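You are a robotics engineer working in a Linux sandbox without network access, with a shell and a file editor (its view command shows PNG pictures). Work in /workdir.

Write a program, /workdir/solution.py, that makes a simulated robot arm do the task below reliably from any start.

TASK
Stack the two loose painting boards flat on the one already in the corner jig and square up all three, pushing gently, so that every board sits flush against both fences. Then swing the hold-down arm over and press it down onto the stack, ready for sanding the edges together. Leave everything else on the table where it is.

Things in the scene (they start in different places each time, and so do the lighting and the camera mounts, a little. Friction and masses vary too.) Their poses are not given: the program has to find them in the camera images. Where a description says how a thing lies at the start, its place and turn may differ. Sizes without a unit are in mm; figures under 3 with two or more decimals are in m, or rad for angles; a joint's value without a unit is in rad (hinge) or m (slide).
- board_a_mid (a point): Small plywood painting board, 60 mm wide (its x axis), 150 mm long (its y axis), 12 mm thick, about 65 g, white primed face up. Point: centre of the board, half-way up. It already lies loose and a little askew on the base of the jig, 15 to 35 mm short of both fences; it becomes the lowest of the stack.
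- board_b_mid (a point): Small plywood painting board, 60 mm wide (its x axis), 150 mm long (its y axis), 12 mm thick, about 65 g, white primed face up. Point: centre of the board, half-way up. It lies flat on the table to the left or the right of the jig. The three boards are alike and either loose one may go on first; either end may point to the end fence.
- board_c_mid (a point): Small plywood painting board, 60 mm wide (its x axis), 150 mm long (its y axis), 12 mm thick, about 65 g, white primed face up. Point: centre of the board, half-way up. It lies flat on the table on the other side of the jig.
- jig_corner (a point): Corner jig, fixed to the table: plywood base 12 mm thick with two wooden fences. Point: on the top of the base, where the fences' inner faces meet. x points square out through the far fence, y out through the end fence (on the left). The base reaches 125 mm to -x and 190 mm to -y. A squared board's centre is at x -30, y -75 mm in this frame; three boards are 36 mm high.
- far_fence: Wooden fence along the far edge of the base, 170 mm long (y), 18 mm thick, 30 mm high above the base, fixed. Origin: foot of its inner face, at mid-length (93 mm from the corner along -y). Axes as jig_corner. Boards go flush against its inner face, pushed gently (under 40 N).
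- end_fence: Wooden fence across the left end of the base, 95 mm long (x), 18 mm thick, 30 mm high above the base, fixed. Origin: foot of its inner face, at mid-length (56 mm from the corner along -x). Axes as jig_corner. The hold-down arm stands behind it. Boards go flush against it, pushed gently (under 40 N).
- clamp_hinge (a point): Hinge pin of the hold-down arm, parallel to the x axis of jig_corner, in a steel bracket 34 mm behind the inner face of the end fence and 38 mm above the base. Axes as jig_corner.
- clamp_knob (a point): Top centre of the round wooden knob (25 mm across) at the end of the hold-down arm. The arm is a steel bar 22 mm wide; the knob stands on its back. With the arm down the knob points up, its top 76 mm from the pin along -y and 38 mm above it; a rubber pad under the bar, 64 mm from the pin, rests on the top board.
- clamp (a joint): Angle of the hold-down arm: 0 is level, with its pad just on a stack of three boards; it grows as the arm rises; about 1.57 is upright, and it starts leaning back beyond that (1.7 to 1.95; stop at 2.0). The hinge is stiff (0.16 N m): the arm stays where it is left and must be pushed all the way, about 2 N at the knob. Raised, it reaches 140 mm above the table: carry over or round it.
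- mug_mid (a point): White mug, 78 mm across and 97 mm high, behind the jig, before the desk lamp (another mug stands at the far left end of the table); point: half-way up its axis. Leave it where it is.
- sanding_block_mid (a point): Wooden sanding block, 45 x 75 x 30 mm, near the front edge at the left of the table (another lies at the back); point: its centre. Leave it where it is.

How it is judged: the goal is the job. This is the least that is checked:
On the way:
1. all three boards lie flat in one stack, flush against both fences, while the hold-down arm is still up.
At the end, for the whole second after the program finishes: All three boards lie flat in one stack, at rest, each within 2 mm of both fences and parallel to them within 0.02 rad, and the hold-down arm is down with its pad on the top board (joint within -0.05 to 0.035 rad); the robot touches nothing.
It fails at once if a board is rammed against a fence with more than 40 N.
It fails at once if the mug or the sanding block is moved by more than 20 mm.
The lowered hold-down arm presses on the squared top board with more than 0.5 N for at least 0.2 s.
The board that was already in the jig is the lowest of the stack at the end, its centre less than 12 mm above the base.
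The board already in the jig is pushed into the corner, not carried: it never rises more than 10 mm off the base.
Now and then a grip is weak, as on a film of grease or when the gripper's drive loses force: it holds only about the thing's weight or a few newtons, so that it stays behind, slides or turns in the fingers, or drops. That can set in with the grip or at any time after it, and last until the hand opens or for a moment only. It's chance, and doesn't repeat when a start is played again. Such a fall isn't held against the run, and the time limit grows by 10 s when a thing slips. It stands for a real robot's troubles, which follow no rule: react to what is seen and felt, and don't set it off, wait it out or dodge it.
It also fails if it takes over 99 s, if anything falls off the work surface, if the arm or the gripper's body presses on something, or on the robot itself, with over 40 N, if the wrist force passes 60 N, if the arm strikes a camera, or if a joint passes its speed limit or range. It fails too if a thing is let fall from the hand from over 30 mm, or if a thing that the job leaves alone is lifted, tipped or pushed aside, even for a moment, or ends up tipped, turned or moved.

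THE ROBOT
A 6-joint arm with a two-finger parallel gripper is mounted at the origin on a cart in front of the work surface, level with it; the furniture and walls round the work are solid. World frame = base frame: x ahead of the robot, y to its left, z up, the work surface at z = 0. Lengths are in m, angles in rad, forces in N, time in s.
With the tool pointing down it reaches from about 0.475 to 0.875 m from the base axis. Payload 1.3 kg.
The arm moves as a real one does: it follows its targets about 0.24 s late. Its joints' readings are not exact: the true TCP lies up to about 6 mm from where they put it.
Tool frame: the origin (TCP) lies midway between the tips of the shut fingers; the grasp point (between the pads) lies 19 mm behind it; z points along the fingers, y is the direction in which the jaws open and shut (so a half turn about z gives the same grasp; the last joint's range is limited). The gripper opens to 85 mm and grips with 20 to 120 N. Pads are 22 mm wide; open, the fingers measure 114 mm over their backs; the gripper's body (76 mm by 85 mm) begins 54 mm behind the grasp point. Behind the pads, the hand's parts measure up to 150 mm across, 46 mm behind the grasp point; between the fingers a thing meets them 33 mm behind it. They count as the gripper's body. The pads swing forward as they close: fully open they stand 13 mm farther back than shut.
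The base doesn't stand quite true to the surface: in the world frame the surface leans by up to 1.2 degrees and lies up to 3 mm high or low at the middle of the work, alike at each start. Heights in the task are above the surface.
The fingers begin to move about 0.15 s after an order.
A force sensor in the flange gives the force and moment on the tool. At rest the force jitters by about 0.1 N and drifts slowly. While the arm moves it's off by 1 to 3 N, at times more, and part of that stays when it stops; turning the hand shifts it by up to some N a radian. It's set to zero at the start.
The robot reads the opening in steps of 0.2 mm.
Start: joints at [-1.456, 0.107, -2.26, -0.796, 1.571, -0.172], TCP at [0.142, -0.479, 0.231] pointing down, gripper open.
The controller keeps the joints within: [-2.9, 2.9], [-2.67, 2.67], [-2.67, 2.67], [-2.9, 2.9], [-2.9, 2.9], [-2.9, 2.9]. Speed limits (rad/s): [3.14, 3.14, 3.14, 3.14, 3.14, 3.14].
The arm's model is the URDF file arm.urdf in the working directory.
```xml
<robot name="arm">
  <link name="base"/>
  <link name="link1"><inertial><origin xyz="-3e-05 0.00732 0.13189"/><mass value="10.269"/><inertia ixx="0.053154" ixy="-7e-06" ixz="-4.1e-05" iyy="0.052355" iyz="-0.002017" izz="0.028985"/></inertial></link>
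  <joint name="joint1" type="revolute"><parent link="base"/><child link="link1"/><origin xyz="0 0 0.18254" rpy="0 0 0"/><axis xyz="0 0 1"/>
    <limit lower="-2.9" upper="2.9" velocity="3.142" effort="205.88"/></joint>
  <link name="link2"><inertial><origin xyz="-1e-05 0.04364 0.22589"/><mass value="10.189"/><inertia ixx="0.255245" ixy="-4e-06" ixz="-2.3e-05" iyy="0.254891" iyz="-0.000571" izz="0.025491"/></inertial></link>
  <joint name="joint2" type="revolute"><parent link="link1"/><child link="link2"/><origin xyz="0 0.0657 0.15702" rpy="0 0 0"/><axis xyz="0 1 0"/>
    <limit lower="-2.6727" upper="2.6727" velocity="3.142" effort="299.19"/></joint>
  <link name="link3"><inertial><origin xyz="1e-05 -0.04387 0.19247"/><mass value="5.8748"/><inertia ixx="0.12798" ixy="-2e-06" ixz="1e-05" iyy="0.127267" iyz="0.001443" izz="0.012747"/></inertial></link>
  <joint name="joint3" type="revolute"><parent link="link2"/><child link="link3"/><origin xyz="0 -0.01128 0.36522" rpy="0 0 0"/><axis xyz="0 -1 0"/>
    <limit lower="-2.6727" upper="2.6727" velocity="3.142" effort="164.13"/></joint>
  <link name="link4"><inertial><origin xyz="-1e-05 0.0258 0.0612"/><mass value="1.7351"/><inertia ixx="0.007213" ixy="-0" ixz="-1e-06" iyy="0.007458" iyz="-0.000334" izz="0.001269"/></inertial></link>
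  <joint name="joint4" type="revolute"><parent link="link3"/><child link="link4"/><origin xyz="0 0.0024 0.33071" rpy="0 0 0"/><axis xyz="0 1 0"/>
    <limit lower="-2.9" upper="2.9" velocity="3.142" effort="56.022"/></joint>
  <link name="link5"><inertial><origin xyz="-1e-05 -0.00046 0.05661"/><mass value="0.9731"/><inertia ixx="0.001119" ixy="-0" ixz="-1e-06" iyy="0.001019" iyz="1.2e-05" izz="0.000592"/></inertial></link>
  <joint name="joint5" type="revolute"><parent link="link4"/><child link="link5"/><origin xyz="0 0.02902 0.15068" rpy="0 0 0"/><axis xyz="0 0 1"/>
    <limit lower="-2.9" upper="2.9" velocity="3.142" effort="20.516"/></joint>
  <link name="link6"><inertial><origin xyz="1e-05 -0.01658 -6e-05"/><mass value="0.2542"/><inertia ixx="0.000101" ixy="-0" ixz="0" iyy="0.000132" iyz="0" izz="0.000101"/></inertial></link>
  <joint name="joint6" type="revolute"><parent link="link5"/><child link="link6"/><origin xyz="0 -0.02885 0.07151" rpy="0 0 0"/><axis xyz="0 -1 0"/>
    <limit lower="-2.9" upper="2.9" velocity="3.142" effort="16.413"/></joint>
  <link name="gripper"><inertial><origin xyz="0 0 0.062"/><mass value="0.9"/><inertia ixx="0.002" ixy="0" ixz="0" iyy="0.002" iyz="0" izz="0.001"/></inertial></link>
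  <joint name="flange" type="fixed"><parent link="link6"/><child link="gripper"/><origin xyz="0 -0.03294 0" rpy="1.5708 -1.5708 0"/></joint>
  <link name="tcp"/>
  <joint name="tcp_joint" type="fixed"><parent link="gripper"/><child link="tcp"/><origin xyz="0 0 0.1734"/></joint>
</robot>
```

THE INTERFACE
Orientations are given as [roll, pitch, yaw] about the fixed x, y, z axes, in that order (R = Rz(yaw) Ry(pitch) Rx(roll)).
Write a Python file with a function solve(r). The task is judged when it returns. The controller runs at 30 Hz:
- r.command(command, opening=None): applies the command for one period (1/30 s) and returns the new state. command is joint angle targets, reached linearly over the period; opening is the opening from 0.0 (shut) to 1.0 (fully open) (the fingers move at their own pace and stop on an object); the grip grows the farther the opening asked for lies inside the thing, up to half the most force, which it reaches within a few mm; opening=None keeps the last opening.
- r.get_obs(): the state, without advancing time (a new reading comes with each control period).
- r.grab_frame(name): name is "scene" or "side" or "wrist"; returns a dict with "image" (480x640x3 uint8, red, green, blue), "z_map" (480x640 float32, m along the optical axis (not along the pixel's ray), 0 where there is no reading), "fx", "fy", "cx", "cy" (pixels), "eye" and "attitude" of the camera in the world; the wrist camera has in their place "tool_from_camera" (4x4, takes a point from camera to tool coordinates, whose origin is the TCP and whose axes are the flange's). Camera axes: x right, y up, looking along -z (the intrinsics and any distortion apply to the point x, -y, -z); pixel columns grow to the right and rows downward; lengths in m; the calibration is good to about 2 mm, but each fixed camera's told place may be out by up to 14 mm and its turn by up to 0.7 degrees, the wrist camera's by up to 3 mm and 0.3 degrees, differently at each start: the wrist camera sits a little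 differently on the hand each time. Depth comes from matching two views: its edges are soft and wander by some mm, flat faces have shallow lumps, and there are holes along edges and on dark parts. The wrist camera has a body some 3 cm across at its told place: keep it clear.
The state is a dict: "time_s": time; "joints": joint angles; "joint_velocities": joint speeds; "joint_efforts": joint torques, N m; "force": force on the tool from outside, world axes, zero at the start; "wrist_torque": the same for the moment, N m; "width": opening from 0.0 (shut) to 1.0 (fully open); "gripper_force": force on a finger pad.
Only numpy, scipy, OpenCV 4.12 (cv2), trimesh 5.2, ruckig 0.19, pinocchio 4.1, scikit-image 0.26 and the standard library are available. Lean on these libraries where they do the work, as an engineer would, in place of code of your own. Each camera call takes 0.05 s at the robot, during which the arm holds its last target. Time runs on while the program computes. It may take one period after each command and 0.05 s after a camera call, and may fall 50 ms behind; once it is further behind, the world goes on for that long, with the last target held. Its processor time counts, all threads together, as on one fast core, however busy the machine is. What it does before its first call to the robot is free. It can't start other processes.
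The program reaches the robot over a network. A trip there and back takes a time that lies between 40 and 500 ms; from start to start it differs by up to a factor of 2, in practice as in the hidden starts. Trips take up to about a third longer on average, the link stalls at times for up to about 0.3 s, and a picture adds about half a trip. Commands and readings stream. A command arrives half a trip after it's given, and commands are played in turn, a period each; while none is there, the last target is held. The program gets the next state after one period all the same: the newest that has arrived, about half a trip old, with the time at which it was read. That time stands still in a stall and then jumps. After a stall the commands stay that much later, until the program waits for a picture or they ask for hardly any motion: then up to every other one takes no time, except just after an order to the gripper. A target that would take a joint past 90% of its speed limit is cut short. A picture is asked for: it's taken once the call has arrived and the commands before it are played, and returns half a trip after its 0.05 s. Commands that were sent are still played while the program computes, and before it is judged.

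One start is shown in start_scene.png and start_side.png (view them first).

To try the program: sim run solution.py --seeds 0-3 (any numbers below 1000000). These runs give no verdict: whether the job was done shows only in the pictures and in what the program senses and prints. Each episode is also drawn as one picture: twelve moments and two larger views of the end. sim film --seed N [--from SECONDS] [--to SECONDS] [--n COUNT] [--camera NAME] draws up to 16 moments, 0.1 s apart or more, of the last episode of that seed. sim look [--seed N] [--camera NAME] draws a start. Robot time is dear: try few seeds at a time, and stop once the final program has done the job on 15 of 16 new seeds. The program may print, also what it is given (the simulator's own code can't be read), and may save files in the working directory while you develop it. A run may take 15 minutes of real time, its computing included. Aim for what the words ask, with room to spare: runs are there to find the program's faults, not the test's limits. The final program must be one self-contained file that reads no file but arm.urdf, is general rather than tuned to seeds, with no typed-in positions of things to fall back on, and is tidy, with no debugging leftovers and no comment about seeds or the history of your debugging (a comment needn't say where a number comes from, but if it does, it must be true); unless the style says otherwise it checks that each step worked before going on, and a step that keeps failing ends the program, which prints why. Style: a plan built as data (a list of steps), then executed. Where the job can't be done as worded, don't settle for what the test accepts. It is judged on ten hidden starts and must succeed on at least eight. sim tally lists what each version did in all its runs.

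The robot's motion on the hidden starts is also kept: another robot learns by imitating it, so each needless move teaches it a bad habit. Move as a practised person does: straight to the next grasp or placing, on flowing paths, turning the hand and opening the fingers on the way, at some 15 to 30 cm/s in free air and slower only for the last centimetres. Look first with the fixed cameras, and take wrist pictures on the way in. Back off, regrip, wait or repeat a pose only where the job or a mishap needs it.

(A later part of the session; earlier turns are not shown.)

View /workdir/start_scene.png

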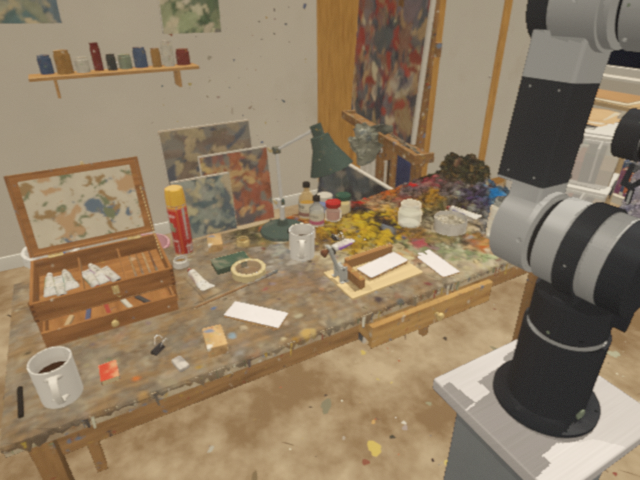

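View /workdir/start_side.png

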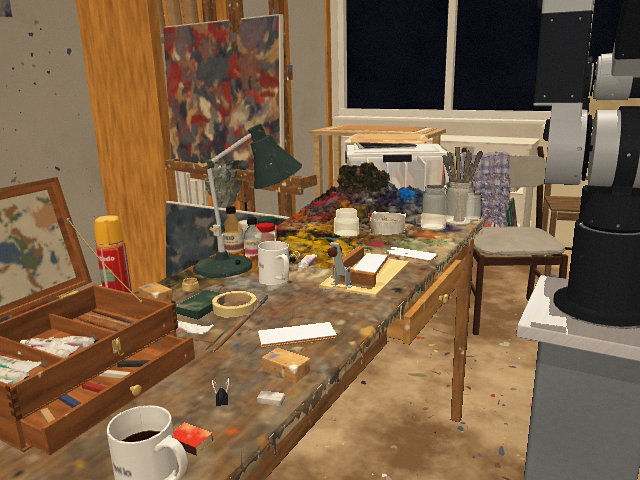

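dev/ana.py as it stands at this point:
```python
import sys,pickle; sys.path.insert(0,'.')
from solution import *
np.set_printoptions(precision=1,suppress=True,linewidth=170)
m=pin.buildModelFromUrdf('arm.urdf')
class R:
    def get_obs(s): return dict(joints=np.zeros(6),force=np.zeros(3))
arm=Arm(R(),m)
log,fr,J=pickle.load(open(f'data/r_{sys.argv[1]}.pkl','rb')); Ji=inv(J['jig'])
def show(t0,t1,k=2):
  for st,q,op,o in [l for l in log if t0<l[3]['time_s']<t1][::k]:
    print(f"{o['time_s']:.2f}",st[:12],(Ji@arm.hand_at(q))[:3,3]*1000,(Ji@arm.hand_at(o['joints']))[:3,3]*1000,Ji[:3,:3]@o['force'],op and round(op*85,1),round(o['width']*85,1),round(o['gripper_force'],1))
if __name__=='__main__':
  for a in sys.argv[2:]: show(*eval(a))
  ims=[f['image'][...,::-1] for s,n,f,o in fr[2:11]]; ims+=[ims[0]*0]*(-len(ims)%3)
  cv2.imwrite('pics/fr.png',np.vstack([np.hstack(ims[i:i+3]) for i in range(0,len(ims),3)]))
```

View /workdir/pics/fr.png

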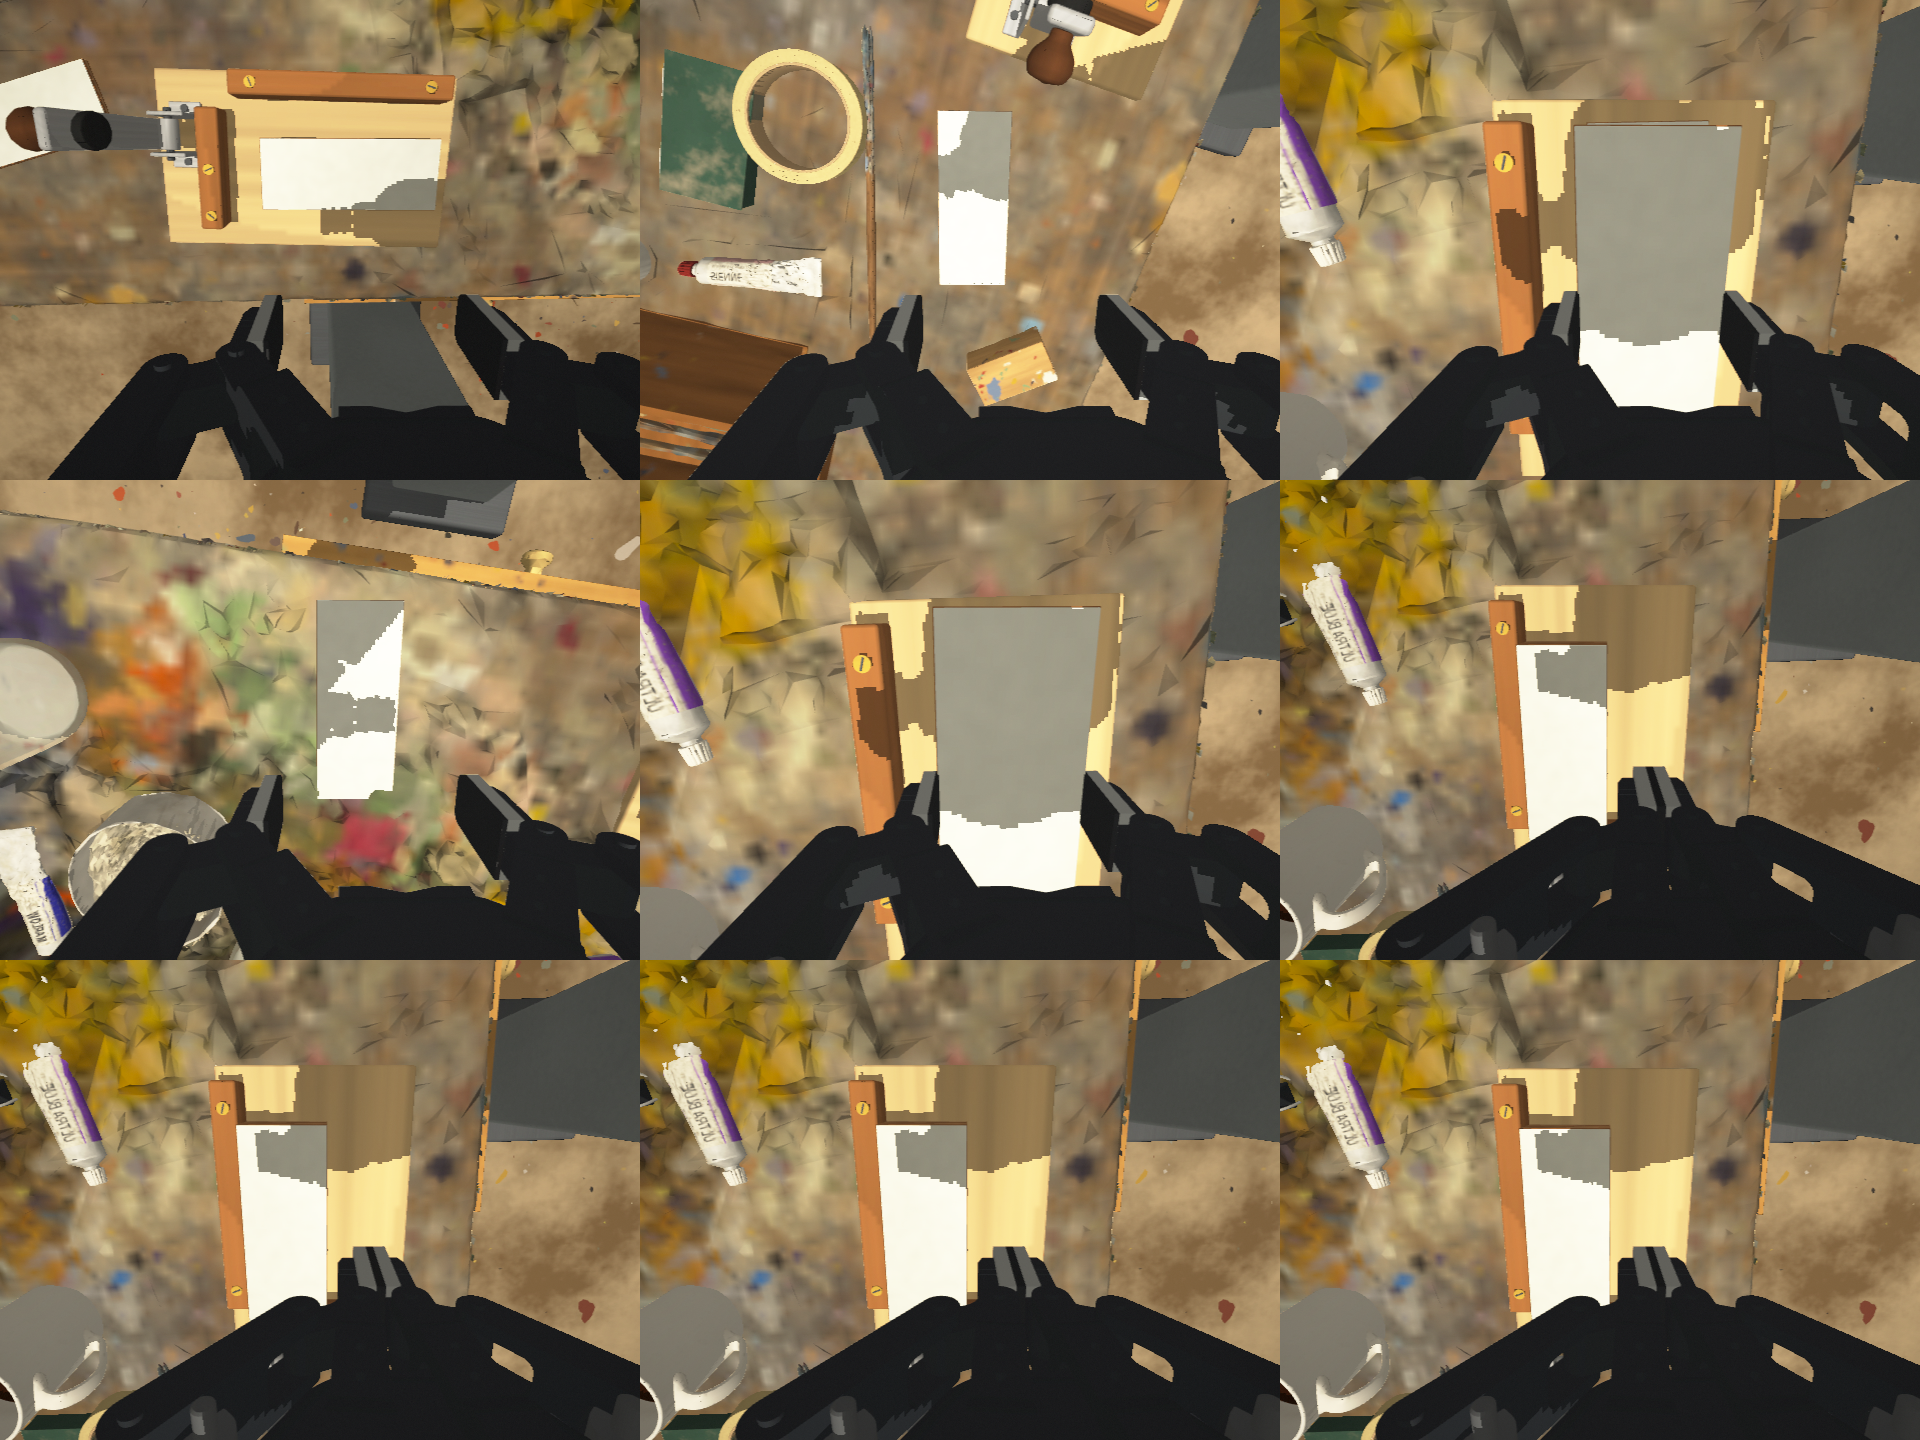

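```bash
cd /workdir; cat > dev/a5.py <<'E'
exec(open('dev/ana.py').read().split("if __name__")[0])
np.set_printoptions(precision=2)
for s,n,f,o in fr[2:]:
    nxt=[l[3] for l in log if l[3]['time_s']>o['time_s']][:1]
    H=arm.hand_at(o['joints']-0.04*o['joint_velocities']); v=View(f,H@J['mount'])
    sp=(arm.hand_at(o['joints']+0.01*o['joint_velocities'])-arm.hand_at(o['joints']))[:3,3]*1e5
    print(s,o['time_s'],'speed',sp,o['joint_velocities']*1000)
    if 'check' in s or 'locate' in s:
        P,C=v.cloud(nearest=.16); 
        j,sh=fit_outlines(v,J['jig'],[BASE_RIM],reaches=(8,4,2)); print('  rim',(Ji@j)[:3,3]*1000,yaw_of(Ji@j)*1000,sh)
        if 'locate' in s: j2,sh=fit_outlines(v,J['jig'],[FENCE_FEET],reaches=(8,4,2)); print('  feet',(Ji@j2)[:3,3]*1000,yaw_of(Ji@j2)*1000,sh)
        else:
          b=fit_board(v,J['jig']@pose(-.03,-.075,.036,np.pi/2),P,C,True); print('  board',(Ji@b)[:3,3]*1000,(inv(j)@b)[:3,3]*1000)
show(3.0,4.4,1)
E
python dev/a5.py 699_885; sim film --seed 0 --from 37 --to 41 --n 4 --camera wrist
```

```text
locate the jig 3.85 speed [ 3.21 10.56  0.24] [21.46 12.08 13.15 -3.85 -0.51  6.73]
  rim [0.23 0.01 0.  ] 0.6311040731179335 0.6746987951807228
  feet [-0.12  0.06 -0.  ] 0.8284592457844496 1.0
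pick the left board 6.0 speed [ 9.05 10.86 15.06] [ 7.   -2.28 35.16 12.3   1.73 63.62]
stack the left board 10.325 speed [  1.45  -0.47 -66.86] [  -1.18  235.26   27.68 -226.42    0.37   -4.19]
pick the right board 14.4583 speed [  1.   -13.23   3.22] [-17.66  -0.72  19.08  17.86  -5.3   44.11]
stack the right board 18.5167 speed [ -5.59  19.63 -51.92] [ 35.65 155.16  39.91 -83.43   4.29 -69.59]
check the stack 41.4333 speed [-7.12  7.75  1.58] [ 16.82 -17.28  -5.78  23.18  -1.62  22.26]
  rim [-0.69 -2.74 -0.  ] -3.6618588361193356 0.39759036144578314
  board [-31.66 -78.4   36.7 ] [-30.7  -75.77  36.7 ]
check the stack 49.775 speed [-7.7   7.09  1.21] [ 17.29 -17.91  -5.67  26.41  -5.32  24.55]
  rim [-0.59 -2.64  0.  ] -3.29856260015871 0.3855421686746988
  board [-31.43 -78.27  36.65] [-30.59 -75.73  36.65]
check the stack 58.0333 speed [-6.8   6.37  1.61] [ 15.69 -17.33  -5.05  24.31  -5.11  22.7 ]
  rim [-0.7  -2.57  0.  ] -3.5427809489851865 0.3855421686746988
  board [-31.53 -78.2   36.66] [-30.56 -75.74  36.66]
check the stack 66.4167 speed [-15.04  17.53   4.61] [ 36.14 -39.94 -12.79  50.22  -0.09  45.46]
  rim [-1.69 -1.25  0.  ] -1.0452334992206436 0.43373493975903615
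  board [-32.05 -76.99  37.57] [-30.28 -75.77  37.57]
3.03 locate the j [-105.68 -151.81  173.25] [-109.87 -244.06  181.47] [-4.85 -3.18  1.69] 72.0 72.0 0.0
3.06 locate the j [-105.2  -143.05  172.57] [-109.65 -237.28  180.77] [-5.09 -2.37  1.04] 72.0 72.0 0.0
3.10 locate the j [-104.73 -134.69  171.93] [-109.48 -225.95  179.4 ] [-5.44 -1.22  0.21] 72.0 72.0 0.0
3.13 locate the j [-104.31 -127.04  171.33] [-109.2  -216.99  178.45] [-6.75 -3.1  -0.59] 72.0 72.0 0.0
3.17 locate the j [-103.93 -120.27  170.81] [-108.68 -208.07  177.74] [-6.86 -2.74 -1.38] 72.0 72.0 0.0
3.17 locate the j [-103.61 -114.45  170.36] [-108.54 -205.83  177.57] [-7.14 -3.07 -0.97] 72.0 72.0 0.0
3.22 locate the j [-103.34 -109.59  169.99] [-107.77 -194.66  176.82] [-6.89 -4.08  0.99] 72.0 72.0 0.0
3.26 locate the j [-103.13 -105.69  169.68] [-107.07 -183.53  176.  ] [-5.72 -2.39 -0.02] 72.0 72.0 0.0
3.29 locate the j [-102.96 -102.77  169.46] [-106.57 -174.64  175.31] [-6.39 -3.33 -0.77] 72.0 72.0 0.0
3.33 locate the j [-102.85 -100.8   169.31] [-106.11 -165.87  174.61] [-5.25 -4.41 -0.73] 72.0 72.0 0.0
3.36 locate the j [-102.79  -99.67  169.22] [-105.7  -157.29  173.9 ] [-7.23 -4.61 -0.87] 72.0 72.0 0.0
3.40 locate the j [-102.76  -99.13  169.18] [-105.22 -147.06  173.09] [-7.9  -3.42  0.46] 72.0 72.0 0.0
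3.43 locate the j [-102.75  -98.94  169.16] [-104.91 -139.45  172.45] [-7.31 -2.66  0.46] 72.0 72.0 0.0
3.46 locate the j [-102.75  -98.89  169.16] [-104.72 -134.11  171.99] [-6.96 -1.93  0.47] 72.0 72.0 0.0
3.50 locate the j [-102.75  -98.89  169.16] [-104.49 -126.06  171.26] [-6.22 -1.98 -1.18] None 72.0 0.0
3.53 locate the j [-102.75  -98.89  169.16] [-104.31 -120.46  170.81] [-6.18 -2.23 -1.85] None 72.0 0.0
3.57 locate the j [-102.75  -98.89  169.16] [-104.19 -115.66  170.39] [-7.04 -4.16 -0.35] None 72.0 0.0
3.59 locate the j [-102.75  -98.89  169.16] [-104.13 -112.6   170.12] [-7.11 -2.09 -0.7 ] None 72.0 0.0
3.63 locate the j [-102.75  -98.89  169.16] [-103.95 -108.6   169.79] [-7.43 -3.65 -1.86] None 72.0 0.0
3.66 locate the j [-102.75  -98.89  169.16] [-103.8  -106.74  169.66] [-7.19 -3.54 -1.01] None 72.0 0.0
3.88 pick the lef [-102.73  -98.82  169.16] [-102.94 -100.58  169.29] [-6.95 -4.2  -0.31] 72.0 72.0 0.0
3.91 pick the lef [-102.67  -98.57  169.14] [-102.87 -100.39  169.3 ] [-6.84 -3.76 -0.54] 72.0 72.0 0.0
3.95 pick the lef [-102.53  -97.93  169.12] [-102.82 -100.15  169.27] [-7.36 -3.74 -0.39] 72.0 72.0 0.0
3.98 pick the lef [-102.25  -96.69  169.06] [-102.8   -99.98  169.25] [-7.45 -3.82 -0.08] 72.0 72.0 0.0
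4.00 pick the lef [-101.8   -94.72  168.97] [-102.77  -99.92  169.27] [-7.83 -3.47 -0.31] 72.0 72.0 0.0
4.05 pick the lef [-101.17  -91.95  168.84] [-102.73  -99.73  169.25] [-7.42 -3.61 -0.39] 72.0 72.0 0.0
4.08 pick the lef [-100.36  -88.37  168.68] [-102.72  -99.6   169.24] [-7.44 -3.55 -0.06] 72.0 72.0 0.0
4.11 pick the lef [-99.37 -83.99 168.48] [-102.7   -99.43  169.23] [-7.23 -3.57 -0.09] 72.0 72.0 0.0
4.15 pick the lef [-98.2  -78.83 168.24] [-102.6   -99.07  169.22] [-7.41 -3.55 -0.17] 72.0 72.0 0.0
4.17 pick the lef [-96.86 -72.89 167.97] [-102.51  -98.74  169.23] [-7.31 -3.88 -0.22] 72.0 72.0 0.0
4.22 pick the lef [-95.36 -66.28 167.67] [-102.21  -97.8   169.3 ] [-6.49 -4.16  0.13] 72.0 72.0 0.0
4.25 pick the lef [-93.75 -59.18 167.35] [-101.81  -96.62  169.36] [-6.51 -4.78  0.26] 72.0 72.0 0.0
4.28 pick the lef [-92.09 -51.84 167.02] [-101.4   -95.4   169.42] [-6.78 -4.31 -0.07] 72.0 72.0 0.0
4.30 pick the lef [-90.41 -44.43 166.68] [-100.88  -93.87  169.52] [-6.63 -4.44 -0.56] 72.0 72.0 0.0
4.35 pick the lef [-88.73 -37.01 166.34] [-99.79 -89.91 169.47] [-7.22 -5.34 -1.51] 72.0 72.0 0.0
4.38 pick the lef [-87.05 -29.58 166.  ] [-99.21 -87.38 169.34] [-7.96 -3.21 -0.06] 72.0 72.0 0.0
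picture: /workdir/pics/part_0_0.png
```

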